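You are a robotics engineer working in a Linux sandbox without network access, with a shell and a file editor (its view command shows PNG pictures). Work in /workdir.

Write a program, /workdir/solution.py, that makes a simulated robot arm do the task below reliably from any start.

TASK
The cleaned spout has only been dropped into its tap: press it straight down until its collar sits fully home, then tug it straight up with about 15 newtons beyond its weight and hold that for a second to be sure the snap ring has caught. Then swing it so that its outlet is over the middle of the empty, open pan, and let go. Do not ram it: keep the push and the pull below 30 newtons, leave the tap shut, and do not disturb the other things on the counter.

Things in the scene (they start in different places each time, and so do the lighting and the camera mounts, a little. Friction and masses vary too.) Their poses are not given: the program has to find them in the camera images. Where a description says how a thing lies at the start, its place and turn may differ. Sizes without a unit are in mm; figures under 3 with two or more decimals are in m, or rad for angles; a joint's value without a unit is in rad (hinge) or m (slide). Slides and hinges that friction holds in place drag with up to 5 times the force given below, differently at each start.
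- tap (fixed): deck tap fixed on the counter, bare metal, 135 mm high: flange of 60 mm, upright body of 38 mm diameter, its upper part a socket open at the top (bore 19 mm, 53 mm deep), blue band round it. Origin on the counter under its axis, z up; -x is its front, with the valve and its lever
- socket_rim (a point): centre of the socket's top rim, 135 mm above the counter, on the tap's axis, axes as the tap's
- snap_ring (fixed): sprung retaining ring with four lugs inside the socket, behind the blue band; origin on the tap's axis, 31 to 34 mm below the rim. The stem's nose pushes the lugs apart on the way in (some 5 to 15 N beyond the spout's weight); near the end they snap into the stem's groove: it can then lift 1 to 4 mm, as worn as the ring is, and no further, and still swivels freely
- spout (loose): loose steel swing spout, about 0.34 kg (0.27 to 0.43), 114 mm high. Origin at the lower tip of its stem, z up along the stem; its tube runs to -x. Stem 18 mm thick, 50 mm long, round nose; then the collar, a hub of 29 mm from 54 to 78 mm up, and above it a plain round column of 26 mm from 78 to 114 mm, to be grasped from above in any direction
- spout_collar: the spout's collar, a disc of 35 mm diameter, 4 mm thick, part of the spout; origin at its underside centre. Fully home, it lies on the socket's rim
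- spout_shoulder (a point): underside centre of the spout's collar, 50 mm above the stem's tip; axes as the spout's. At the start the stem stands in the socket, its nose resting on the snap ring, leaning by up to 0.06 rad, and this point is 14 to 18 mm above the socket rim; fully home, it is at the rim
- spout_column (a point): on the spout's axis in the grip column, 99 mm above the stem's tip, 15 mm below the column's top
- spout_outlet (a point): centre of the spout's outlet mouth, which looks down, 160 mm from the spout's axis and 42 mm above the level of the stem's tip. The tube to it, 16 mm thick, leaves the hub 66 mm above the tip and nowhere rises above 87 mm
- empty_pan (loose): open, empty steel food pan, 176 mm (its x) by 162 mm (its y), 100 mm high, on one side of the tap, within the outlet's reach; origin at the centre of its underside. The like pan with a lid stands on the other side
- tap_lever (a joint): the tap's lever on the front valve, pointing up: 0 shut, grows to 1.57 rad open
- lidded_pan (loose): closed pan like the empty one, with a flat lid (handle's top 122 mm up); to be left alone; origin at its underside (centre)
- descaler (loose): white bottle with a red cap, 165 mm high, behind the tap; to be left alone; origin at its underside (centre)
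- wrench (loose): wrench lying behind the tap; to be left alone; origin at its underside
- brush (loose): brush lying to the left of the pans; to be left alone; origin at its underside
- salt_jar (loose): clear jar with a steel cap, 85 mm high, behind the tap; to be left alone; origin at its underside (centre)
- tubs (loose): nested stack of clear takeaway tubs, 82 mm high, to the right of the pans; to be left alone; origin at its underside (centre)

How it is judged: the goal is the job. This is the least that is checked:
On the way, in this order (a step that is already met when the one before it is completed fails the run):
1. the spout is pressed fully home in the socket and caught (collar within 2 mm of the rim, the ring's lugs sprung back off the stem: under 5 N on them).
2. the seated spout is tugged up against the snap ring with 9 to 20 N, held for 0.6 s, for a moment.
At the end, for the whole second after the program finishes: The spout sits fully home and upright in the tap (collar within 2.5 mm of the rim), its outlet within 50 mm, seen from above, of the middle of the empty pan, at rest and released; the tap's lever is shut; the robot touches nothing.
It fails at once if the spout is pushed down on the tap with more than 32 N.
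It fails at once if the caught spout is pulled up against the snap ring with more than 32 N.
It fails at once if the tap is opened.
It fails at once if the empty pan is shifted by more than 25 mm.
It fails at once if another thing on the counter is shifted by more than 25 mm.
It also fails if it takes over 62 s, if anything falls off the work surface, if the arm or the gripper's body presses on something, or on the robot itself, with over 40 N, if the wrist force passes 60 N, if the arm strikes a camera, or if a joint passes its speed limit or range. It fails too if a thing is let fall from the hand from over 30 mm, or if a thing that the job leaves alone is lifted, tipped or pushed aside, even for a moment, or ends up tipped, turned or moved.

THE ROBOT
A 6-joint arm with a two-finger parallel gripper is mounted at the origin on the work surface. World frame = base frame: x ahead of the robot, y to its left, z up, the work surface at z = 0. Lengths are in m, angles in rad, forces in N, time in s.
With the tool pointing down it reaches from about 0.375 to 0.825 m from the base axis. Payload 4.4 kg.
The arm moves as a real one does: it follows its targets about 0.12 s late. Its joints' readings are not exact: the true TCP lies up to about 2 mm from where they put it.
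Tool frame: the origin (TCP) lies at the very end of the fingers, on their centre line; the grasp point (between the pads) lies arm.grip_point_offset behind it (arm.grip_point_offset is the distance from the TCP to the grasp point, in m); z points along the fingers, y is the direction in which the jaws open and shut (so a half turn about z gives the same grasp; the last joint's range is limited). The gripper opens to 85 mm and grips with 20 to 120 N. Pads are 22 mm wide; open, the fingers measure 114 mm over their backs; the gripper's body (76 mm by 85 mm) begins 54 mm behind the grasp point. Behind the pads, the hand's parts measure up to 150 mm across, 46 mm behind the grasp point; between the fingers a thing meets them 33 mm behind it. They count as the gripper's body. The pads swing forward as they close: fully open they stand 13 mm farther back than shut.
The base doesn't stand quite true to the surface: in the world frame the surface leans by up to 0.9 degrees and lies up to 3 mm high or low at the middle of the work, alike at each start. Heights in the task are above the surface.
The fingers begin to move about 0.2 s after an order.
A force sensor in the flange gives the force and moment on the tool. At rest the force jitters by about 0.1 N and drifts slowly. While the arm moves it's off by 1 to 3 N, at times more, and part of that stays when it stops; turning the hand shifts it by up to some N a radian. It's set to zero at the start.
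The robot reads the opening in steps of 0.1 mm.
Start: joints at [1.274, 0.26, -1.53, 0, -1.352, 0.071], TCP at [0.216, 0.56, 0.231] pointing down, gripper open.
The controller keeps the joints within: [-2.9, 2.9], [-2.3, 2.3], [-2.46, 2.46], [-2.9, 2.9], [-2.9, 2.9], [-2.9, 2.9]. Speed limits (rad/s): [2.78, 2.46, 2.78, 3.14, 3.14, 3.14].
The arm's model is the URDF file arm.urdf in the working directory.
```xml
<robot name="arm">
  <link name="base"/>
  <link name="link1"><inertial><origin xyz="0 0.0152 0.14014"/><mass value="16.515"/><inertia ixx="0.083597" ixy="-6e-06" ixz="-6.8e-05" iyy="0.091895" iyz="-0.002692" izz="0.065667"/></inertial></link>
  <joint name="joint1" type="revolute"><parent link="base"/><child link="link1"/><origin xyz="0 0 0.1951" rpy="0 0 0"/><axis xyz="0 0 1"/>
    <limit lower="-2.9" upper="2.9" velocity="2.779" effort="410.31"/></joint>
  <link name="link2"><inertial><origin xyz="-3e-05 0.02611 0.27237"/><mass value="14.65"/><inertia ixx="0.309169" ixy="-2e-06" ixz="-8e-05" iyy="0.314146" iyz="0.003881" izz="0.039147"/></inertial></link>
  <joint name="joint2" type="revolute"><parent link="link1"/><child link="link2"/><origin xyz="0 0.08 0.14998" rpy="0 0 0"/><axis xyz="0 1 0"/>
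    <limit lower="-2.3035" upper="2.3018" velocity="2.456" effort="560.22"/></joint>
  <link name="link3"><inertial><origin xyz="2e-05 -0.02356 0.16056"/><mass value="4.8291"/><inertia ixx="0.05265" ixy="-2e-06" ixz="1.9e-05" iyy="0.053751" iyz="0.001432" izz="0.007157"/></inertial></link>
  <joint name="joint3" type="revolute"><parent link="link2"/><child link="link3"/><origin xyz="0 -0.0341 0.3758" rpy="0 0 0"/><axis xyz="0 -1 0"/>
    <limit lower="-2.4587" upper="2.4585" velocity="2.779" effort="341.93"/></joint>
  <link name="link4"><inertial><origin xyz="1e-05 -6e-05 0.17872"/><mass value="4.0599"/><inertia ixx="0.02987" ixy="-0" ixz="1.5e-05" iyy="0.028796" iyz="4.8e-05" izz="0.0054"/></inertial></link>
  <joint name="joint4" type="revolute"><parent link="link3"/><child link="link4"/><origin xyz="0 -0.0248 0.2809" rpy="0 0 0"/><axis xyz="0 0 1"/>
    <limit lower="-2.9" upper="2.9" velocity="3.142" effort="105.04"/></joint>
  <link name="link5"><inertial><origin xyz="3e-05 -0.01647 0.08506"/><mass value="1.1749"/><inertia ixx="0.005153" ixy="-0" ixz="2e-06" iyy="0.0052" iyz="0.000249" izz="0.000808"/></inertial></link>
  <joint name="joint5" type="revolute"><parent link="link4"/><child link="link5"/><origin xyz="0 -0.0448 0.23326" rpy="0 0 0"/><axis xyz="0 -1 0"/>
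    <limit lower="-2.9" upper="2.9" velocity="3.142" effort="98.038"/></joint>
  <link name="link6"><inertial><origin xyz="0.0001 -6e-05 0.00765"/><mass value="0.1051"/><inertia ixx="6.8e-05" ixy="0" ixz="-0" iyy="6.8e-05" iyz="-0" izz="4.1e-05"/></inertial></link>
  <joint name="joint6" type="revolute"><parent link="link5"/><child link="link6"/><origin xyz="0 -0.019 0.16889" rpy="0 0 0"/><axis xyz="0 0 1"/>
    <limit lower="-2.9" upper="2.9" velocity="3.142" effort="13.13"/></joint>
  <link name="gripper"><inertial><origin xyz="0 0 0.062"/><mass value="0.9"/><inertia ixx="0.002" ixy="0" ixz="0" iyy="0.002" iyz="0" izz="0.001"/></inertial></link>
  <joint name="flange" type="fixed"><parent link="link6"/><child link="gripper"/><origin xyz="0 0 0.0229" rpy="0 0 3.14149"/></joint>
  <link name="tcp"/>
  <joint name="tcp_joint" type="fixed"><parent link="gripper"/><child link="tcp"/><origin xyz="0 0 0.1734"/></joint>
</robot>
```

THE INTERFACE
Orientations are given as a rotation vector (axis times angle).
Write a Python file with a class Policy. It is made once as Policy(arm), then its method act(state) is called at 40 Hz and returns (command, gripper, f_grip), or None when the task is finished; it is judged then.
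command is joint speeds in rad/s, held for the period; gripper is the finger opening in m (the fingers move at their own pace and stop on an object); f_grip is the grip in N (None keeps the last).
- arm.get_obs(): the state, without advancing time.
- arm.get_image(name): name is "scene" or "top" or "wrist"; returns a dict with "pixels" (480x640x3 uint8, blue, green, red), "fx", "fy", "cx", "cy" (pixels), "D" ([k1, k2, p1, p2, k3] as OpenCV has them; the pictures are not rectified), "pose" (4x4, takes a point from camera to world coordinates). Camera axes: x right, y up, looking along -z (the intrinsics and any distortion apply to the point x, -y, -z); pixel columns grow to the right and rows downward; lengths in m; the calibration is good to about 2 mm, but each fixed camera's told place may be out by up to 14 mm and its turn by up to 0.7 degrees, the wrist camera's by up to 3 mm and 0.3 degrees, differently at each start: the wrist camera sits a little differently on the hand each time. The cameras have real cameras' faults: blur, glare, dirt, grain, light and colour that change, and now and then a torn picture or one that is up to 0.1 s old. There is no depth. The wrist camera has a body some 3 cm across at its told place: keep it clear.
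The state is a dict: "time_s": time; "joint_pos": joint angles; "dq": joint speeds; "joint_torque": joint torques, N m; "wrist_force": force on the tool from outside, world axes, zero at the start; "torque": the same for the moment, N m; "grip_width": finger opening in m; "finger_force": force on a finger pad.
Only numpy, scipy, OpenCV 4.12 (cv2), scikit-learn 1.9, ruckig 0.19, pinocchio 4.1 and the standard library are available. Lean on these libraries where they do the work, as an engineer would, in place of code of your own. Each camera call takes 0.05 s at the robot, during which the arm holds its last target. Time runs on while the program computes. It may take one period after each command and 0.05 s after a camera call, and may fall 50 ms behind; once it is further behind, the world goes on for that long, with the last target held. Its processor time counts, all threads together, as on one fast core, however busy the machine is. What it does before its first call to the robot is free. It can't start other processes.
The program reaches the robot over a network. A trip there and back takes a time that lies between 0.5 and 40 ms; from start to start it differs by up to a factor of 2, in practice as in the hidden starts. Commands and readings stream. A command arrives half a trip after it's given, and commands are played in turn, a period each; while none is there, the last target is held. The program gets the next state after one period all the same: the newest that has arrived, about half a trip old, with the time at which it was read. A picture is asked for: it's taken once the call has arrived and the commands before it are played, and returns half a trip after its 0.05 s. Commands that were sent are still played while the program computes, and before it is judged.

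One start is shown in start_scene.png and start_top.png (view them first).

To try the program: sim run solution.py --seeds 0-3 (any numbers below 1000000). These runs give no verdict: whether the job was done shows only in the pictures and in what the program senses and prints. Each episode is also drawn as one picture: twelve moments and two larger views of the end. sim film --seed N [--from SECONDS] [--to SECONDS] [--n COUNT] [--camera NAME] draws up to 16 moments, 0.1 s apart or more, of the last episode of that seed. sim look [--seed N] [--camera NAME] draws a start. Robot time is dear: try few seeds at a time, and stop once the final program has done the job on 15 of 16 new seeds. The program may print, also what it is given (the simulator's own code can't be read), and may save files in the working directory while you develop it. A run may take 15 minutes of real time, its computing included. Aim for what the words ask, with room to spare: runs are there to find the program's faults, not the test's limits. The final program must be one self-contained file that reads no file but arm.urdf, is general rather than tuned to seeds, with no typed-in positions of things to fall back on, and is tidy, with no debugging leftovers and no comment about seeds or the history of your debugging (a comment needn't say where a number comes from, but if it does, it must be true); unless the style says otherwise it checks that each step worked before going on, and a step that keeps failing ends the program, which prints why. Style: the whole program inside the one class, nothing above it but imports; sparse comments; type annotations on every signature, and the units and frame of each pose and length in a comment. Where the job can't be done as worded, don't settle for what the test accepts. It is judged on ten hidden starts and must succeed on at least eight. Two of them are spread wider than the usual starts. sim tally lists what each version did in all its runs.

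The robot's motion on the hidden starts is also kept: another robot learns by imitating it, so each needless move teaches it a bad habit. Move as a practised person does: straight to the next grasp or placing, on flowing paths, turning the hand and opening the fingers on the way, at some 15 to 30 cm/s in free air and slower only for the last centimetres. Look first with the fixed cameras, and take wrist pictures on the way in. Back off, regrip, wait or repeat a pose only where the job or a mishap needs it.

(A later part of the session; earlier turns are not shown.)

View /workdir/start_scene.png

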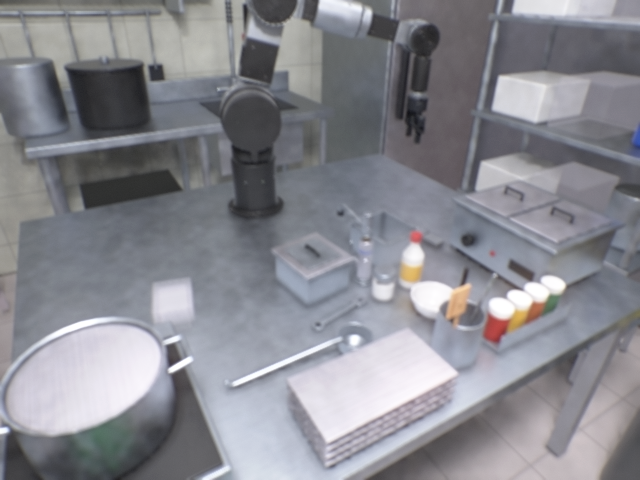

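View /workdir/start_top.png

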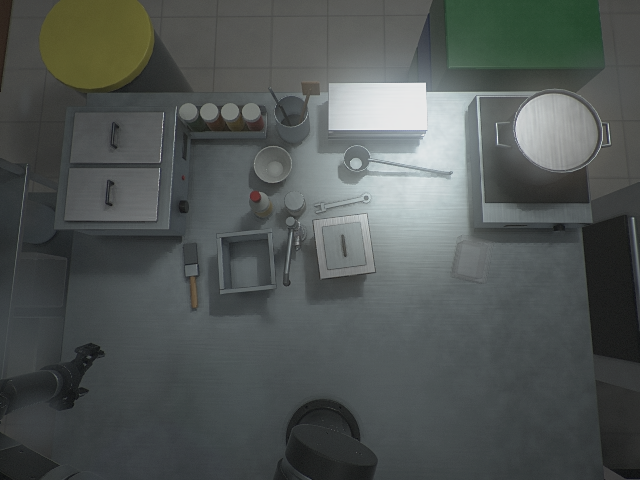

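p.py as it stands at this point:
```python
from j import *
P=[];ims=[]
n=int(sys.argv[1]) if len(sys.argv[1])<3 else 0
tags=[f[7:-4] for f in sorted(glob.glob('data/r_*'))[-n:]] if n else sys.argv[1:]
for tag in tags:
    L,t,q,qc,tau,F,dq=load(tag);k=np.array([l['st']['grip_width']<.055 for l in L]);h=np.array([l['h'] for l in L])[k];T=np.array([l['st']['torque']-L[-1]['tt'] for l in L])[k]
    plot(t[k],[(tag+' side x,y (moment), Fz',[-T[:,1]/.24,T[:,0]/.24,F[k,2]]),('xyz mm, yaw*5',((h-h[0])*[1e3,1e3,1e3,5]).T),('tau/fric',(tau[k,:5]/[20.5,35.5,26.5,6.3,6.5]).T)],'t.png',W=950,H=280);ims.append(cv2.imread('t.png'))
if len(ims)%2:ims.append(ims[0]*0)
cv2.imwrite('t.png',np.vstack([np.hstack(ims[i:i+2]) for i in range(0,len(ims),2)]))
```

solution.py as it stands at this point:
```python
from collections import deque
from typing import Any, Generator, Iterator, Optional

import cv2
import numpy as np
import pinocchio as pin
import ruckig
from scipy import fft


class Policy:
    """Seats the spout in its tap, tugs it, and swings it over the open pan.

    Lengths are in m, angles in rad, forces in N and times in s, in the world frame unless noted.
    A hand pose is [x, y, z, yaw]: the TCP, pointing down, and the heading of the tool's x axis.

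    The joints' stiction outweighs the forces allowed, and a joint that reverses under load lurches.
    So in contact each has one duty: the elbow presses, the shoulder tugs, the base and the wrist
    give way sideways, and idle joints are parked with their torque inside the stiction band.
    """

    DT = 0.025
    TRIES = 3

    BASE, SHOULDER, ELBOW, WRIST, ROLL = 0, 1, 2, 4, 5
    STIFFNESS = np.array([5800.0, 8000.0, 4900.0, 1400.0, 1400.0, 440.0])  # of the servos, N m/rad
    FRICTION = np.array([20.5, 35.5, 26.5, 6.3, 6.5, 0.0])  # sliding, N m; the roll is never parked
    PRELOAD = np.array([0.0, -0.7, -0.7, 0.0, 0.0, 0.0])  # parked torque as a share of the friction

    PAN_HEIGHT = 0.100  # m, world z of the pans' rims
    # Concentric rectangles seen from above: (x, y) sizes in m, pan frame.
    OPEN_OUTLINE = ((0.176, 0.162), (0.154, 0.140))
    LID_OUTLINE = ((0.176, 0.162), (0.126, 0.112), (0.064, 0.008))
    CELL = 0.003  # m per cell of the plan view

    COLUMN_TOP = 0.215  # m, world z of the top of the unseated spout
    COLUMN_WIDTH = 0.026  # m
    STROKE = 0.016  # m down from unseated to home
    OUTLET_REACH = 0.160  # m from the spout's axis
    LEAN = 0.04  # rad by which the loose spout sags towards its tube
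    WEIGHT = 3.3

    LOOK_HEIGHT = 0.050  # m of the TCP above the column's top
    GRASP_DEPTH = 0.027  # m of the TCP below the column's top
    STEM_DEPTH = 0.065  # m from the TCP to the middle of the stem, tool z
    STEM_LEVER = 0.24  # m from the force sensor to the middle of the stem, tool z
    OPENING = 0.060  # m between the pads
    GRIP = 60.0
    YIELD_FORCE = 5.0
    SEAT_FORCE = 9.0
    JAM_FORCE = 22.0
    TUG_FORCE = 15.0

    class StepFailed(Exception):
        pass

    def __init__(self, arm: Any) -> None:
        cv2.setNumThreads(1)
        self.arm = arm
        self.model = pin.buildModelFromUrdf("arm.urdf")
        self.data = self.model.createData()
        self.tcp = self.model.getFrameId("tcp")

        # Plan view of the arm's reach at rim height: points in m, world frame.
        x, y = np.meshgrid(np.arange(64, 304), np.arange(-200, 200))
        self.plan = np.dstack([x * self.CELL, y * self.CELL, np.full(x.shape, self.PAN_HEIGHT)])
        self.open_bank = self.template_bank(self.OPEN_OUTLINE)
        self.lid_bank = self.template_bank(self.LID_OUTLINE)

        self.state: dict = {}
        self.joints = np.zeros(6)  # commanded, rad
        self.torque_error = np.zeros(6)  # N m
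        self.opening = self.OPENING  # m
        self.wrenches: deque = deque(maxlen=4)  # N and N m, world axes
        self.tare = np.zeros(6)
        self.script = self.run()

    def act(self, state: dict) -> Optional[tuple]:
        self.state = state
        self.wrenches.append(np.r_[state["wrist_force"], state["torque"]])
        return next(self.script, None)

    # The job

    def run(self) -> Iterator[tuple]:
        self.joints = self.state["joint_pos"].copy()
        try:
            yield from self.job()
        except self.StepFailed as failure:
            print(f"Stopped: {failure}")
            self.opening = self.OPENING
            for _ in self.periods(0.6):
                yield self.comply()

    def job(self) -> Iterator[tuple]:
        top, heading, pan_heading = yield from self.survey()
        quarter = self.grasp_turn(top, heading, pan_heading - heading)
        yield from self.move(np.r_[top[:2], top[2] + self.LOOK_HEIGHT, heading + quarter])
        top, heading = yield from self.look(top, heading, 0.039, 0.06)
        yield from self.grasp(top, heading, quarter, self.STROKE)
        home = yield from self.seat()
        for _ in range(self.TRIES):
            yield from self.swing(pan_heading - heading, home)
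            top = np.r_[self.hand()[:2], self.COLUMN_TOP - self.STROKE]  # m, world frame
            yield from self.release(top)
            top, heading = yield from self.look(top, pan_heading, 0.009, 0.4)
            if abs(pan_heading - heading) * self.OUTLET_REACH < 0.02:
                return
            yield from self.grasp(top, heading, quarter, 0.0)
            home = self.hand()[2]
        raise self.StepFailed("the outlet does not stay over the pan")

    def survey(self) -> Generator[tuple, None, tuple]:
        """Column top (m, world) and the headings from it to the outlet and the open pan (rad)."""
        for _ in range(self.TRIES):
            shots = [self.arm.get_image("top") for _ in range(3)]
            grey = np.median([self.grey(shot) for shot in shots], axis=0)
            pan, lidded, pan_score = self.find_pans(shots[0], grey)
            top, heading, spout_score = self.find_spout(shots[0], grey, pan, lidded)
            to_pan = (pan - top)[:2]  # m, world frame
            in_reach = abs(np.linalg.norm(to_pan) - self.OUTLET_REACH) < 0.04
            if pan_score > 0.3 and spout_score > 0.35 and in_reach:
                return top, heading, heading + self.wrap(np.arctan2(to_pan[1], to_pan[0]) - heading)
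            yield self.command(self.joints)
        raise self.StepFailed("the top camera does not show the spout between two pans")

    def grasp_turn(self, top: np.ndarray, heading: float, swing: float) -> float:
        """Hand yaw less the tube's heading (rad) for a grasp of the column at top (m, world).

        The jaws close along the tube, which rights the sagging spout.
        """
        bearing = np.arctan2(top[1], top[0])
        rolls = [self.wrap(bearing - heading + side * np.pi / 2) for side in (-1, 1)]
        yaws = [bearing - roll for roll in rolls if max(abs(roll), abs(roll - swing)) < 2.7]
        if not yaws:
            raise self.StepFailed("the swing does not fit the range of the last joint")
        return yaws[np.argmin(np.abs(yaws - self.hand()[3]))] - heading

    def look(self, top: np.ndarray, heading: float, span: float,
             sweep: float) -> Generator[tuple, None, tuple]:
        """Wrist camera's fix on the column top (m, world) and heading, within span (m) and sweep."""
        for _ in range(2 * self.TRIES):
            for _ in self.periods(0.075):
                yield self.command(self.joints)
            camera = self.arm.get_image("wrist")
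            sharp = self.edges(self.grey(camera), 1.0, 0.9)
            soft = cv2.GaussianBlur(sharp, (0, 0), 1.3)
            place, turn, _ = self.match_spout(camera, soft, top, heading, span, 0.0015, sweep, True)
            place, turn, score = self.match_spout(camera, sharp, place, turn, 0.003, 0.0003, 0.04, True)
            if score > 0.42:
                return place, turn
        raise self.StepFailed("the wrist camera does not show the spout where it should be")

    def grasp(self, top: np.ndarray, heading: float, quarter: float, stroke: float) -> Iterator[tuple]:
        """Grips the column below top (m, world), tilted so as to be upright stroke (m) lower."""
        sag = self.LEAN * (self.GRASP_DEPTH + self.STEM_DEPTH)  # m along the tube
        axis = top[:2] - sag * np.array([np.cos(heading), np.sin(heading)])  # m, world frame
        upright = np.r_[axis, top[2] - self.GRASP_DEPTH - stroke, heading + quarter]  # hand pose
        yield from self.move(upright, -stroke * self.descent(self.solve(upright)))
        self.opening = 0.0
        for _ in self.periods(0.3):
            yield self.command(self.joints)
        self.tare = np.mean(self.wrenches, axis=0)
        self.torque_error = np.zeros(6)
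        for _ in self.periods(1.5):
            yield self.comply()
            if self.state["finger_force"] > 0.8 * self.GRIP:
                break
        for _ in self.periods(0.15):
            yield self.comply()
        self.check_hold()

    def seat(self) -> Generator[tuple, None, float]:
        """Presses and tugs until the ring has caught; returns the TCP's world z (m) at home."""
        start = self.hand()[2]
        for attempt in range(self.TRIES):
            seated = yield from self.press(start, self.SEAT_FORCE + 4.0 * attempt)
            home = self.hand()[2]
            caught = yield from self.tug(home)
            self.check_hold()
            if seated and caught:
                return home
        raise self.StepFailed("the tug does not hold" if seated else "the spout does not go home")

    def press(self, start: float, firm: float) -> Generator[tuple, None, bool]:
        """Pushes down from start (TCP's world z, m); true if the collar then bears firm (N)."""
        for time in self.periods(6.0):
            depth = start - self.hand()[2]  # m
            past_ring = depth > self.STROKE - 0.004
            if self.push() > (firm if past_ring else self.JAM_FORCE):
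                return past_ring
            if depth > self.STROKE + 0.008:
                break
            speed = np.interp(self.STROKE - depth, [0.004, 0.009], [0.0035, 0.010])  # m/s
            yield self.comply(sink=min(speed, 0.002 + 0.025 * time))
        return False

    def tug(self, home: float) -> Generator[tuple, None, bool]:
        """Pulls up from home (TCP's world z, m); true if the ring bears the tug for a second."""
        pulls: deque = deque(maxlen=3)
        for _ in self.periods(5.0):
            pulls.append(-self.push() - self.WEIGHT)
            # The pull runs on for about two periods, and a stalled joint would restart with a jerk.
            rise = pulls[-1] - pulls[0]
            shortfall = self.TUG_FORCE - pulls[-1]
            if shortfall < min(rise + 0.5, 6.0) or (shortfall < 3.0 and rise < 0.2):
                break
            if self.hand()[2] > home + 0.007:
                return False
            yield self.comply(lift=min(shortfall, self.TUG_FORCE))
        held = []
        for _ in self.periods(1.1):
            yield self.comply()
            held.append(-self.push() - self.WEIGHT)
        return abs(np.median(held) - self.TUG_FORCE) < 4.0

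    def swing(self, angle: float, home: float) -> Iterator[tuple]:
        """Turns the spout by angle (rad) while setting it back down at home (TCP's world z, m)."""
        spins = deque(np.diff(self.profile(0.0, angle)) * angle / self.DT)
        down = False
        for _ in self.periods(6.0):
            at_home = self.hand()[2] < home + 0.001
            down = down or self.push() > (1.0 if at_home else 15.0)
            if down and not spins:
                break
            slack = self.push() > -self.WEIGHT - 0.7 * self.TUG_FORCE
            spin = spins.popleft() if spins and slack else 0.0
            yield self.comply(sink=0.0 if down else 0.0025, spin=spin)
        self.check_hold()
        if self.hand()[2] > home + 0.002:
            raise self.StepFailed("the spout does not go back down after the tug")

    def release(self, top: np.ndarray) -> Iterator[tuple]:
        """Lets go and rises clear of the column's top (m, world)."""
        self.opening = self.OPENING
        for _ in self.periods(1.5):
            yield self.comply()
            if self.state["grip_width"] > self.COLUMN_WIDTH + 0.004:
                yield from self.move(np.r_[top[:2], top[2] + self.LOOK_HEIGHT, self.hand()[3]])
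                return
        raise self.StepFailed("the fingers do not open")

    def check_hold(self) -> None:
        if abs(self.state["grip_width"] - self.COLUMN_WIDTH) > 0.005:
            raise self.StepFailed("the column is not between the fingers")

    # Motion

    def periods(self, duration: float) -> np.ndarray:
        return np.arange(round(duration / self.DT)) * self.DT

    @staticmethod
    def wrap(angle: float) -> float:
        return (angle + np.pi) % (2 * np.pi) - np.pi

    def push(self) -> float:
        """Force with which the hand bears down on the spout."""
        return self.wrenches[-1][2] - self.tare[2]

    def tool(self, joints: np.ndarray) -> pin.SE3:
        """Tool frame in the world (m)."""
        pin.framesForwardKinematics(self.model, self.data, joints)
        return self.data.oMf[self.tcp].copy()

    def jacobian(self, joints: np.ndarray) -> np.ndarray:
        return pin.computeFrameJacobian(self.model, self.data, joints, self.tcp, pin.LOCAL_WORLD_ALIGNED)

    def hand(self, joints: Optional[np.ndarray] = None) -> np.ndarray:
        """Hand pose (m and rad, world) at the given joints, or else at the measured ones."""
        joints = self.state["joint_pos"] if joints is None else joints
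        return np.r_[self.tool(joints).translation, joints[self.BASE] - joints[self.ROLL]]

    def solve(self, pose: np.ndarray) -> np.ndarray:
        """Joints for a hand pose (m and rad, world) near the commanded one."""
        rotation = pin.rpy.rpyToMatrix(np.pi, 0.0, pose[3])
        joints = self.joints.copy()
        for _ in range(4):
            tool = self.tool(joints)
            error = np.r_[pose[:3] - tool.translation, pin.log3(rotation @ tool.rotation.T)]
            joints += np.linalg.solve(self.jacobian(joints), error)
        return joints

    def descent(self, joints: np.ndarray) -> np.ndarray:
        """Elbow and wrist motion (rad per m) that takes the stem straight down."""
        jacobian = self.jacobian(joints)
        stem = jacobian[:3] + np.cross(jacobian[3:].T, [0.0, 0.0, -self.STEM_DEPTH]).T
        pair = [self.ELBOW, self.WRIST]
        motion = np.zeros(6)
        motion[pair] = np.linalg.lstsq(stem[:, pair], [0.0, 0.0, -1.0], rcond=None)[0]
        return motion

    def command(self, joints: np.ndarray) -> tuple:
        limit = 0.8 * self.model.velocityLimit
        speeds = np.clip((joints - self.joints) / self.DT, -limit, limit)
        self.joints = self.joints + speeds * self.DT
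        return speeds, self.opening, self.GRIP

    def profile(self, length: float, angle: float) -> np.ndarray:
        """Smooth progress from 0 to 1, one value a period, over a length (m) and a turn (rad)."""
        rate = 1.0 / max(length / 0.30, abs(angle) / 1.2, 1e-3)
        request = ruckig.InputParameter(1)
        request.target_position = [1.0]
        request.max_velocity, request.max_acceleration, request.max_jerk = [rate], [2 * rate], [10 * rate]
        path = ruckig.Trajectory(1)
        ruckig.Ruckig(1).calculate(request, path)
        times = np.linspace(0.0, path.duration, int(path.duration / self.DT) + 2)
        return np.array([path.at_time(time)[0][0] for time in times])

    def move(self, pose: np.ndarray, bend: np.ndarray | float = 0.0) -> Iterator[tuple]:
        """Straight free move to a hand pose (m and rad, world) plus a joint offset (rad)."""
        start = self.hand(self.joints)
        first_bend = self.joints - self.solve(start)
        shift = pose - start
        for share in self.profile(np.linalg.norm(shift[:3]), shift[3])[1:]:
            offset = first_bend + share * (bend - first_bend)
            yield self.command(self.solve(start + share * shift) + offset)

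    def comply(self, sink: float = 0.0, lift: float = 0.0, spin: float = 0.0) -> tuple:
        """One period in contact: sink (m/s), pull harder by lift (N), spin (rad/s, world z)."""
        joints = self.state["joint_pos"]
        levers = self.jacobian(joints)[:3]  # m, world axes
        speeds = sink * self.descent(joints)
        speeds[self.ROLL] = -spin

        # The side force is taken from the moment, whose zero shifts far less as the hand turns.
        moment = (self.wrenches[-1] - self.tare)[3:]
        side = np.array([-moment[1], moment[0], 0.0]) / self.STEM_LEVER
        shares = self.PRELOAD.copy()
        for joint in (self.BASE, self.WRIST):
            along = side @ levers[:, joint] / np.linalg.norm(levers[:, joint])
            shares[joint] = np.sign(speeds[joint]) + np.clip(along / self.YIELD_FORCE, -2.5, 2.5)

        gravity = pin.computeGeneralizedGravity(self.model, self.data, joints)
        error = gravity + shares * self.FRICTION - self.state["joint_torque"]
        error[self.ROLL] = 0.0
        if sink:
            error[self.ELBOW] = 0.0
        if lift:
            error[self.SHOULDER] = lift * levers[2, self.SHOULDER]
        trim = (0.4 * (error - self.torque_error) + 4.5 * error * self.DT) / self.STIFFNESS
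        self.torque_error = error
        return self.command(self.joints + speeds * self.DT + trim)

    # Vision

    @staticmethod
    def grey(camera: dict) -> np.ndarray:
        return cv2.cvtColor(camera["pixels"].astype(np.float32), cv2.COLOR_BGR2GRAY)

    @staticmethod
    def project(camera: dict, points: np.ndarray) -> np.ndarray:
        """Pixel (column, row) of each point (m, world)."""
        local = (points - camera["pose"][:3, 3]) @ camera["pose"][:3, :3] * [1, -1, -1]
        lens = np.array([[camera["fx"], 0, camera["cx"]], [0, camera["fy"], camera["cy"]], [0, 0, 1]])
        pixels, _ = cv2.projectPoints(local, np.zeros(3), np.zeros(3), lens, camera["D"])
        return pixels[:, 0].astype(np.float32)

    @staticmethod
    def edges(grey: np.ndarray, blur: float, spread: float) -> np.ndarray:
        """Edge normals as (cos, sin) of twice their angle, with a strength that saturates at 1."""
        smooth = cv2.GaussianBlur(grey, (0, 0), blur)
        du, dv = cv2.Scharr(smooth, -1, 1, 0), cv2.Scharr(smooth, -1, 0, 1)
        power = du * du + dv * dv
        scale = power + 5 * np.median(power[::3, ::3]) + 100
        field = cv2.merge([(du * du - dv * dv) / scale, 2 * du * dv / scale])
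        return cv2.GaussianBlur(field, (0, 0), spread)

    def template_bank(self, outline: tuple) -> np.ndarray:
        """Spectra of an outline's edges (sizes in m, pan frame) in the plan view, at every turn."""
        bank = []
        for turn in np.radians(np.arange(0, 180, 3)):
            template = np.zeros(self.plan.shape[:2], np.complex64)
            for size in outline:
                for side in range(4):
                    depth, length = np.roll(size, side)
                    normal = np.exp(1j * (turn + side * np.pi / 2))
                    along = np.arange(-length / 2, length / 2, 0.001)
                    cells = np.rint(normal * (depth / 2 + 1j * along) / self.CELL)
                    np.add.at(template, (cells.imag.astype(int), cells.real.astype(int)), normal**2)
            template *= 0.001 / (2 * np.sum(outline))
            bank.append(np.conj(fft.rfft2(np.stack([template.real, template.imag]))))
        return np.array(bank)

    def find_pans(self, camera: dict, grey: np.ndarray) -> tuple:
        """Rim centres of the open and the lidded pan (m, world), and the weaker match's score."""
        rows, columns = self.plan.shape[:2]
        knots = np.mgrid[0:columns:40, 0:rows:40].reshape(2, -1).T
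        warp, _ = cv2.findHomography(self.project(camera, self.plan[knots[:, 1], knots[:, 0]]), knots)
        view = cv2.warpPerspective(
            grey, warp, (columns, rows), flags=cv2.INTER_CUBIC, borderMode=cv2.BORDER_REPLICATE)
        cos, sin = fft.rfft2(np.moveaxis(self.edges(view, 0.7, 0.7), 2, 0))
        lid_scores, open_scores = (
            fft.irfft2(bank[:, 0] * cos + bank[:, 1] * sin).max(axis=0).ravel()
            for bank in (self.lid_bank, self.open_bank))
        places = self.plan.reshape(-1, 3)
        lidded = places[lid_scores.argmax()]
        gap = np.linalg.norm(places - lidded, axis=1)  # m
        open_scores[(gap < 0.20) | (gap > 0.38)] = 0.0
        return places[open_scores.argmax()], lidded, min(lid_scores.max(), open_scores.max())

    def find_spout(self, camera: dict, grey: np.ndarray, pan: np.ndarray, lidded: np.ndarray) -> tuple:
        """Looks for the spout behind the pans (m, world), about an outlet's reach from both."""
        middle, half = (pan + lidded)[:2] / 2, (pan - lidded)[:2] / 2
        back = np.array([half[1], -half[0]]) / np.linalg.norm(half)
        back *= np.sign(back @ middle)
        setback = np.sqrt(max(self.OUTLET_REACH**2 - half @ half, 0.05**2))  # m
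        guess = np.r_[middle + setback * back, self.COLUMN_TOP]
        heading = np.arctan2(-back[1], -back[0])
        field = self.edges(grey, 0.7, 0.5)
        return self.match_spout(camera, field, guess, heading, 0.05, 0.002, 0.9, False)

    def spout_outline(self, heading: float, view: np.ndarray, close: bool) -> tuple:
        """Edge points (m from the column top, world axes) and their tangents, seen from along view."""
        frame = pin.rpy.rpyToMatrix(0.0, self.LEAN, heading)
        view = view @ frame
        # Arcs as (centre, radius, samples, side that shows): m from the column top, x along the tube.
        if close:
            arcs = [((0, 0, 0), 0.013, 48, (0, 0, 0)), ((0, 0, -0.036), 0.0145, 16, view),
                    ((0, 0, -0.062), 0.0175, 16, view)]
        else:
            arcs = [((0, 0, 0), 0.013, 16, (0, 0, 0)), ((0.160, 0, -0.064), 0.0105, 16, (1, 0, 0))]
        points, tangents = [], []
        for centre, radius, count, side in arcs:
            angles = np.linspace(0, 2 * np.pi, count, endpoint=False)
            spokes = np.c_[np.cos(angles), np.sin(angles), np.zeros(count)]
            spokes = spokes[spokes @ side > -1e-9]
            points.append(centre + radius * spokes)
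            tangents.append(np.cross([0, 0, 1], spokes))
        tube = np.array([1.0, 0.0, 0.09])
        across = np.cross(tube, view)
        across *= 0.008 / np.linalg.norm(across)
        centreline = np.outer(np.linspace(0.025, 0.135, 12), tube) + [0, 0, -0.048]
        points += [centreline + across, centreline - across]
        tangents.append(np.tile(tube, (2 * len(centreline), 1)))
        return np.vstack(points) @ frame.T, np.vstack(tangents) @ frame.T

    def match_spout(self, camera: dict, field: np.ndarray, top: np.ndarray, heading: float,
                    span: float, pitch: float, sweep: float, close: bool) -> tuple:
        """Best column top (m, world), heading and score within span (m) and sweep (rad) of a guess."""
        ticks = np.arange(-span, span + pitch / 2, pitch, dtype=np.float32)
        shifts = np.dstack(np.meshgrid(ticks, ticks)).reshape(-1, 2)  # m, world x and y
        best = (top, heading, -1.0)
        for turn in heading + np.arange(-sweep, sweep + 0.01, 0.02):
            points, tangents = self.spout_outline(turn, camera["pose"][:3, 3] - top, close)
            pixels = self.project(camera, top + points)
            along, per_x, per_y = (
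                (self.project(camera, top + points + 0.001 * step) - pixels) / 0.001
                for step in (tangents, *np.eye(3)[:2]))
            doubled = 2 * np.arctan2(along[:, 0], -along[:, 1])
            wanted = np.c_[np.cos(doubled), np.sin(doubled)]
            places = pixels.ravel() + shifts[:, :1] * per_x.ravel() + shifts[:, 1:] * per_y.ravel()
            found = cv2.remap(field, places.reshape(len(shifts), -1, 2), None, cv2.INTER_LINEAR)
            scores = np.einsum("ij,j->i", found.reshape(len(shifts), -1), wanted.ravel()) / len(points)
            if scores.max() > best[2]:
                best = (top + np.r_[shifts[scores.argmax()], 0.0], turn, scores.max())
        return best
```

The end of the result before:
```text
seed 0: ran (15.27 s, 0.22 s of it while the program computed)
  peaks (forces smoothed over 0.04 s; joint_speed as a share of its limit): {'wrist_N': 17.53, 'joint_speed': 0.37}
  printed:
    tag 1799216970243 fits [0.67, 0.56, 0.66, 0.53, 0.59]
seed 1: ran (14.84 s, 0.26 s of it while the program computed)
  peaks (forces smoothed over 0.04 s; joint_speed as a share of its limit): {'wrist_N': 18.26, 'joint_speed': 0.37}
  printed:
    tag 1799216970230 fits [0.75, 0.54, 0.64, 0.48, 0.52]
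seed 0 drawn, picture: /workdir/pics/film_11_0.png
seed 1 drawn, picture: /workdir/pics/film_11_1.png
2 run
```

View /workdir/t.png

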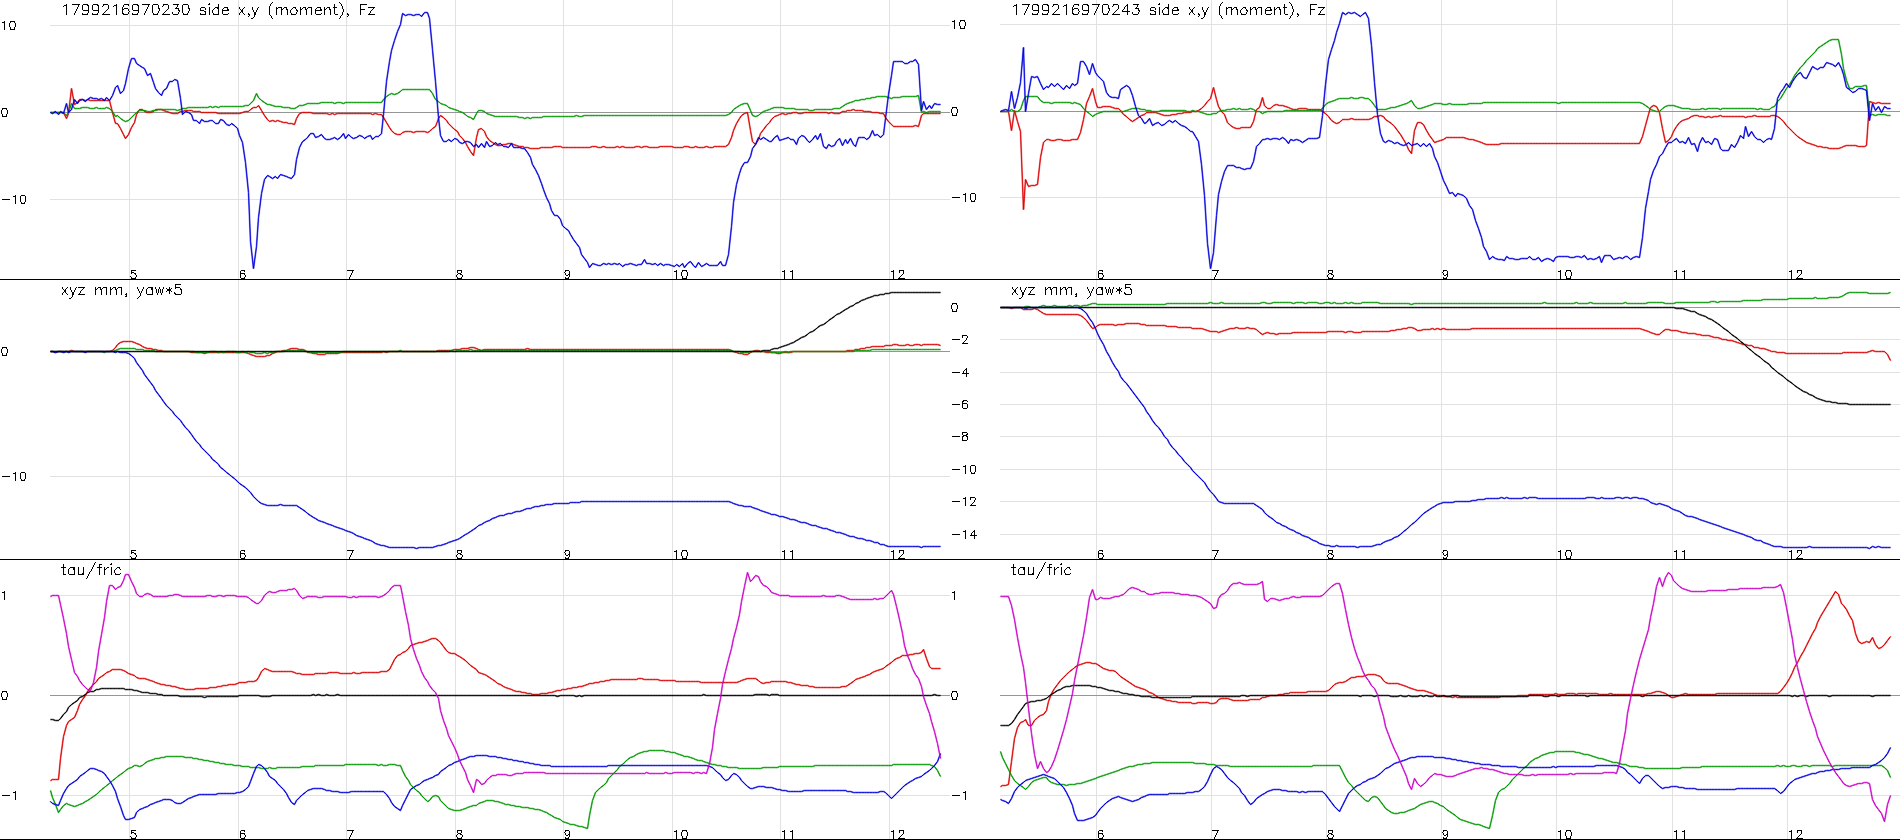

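View /workdir/pics/film_11_0.png

```bash
cd /workdir; sed -i 's/min(rise + 0.5, 6.0)/min(rise, 6.0)/' solution.py; cat solution.py dbg_tail.py > dbg.py; sim run dbg.py --seeds 2-5; python3 p.py 4
```

View /workdir/t.png

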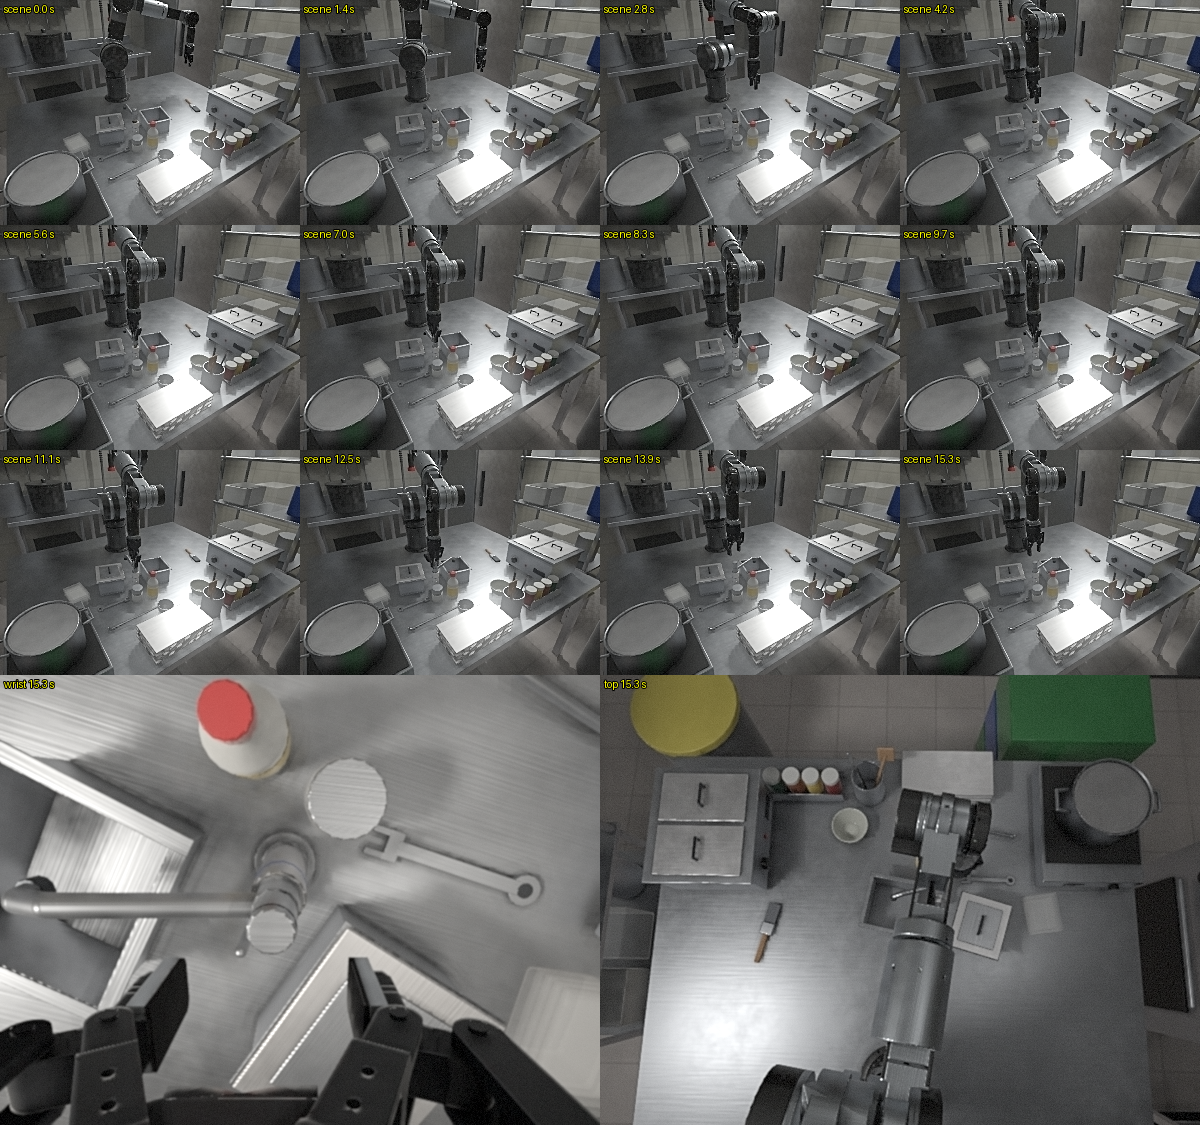

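```text
seed 2: ran (14.04 s, 0.26 s of it while the program computed)
  peaks (forces smoothed over 0.04 s; joint_speed as a share of its limit): {'wrist_N': 16.94, 'joint_speed': 0.38}
  printed:
    tag 1799216997021 fits [0.62, 0.49, 0.56, 0.41, 0.45]
seed 3: ran (14.97 s, 0.23 s of it while the program computed)
  peaks (forces smoothed over 0.04 s; joint_speed as a share of its limit): {'wrist_N': 17.44, 'joint_speed': 0.38}
  printed:
    tag 1799216998303 fits [0.74, 0.48, 0.57, 0.51, 0.58]
seed 4: ran (15.67 s, 0.18 s of it while the program computed)
  peaks (forces smoothed over 0.04 s; joint_speed as a share of its limit): {'wrist_N': 18.21, 'joint_speed': 0.37}
  printed:
    tag 1799216999768 fits [0.58, 0.49, 0.56, 0.43, 0.46]
seed 5: ran (14.32 s, 0.21 s of it while the program computed)
  peaks (forces smoothed over 0.04 s; joint_speed as a share of its limit): {'wrist_N': 17.36, 'joint_speed': 0.37}
  printed:
    tag 1799216999599 fits [0.72, 0.48, 0.52, 0.45, 0.54]
seed 2 drawn, picture: /workdir/pics/film_15_2.png
seed 3 drawn, picture: /workdir/pics/film_15_3.png
seed 4 drawn, picture: /workdir/pics/film_15_4.png
seed 5 drawn, picture: /workdir/pics/film_15_5.png
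4 run
```

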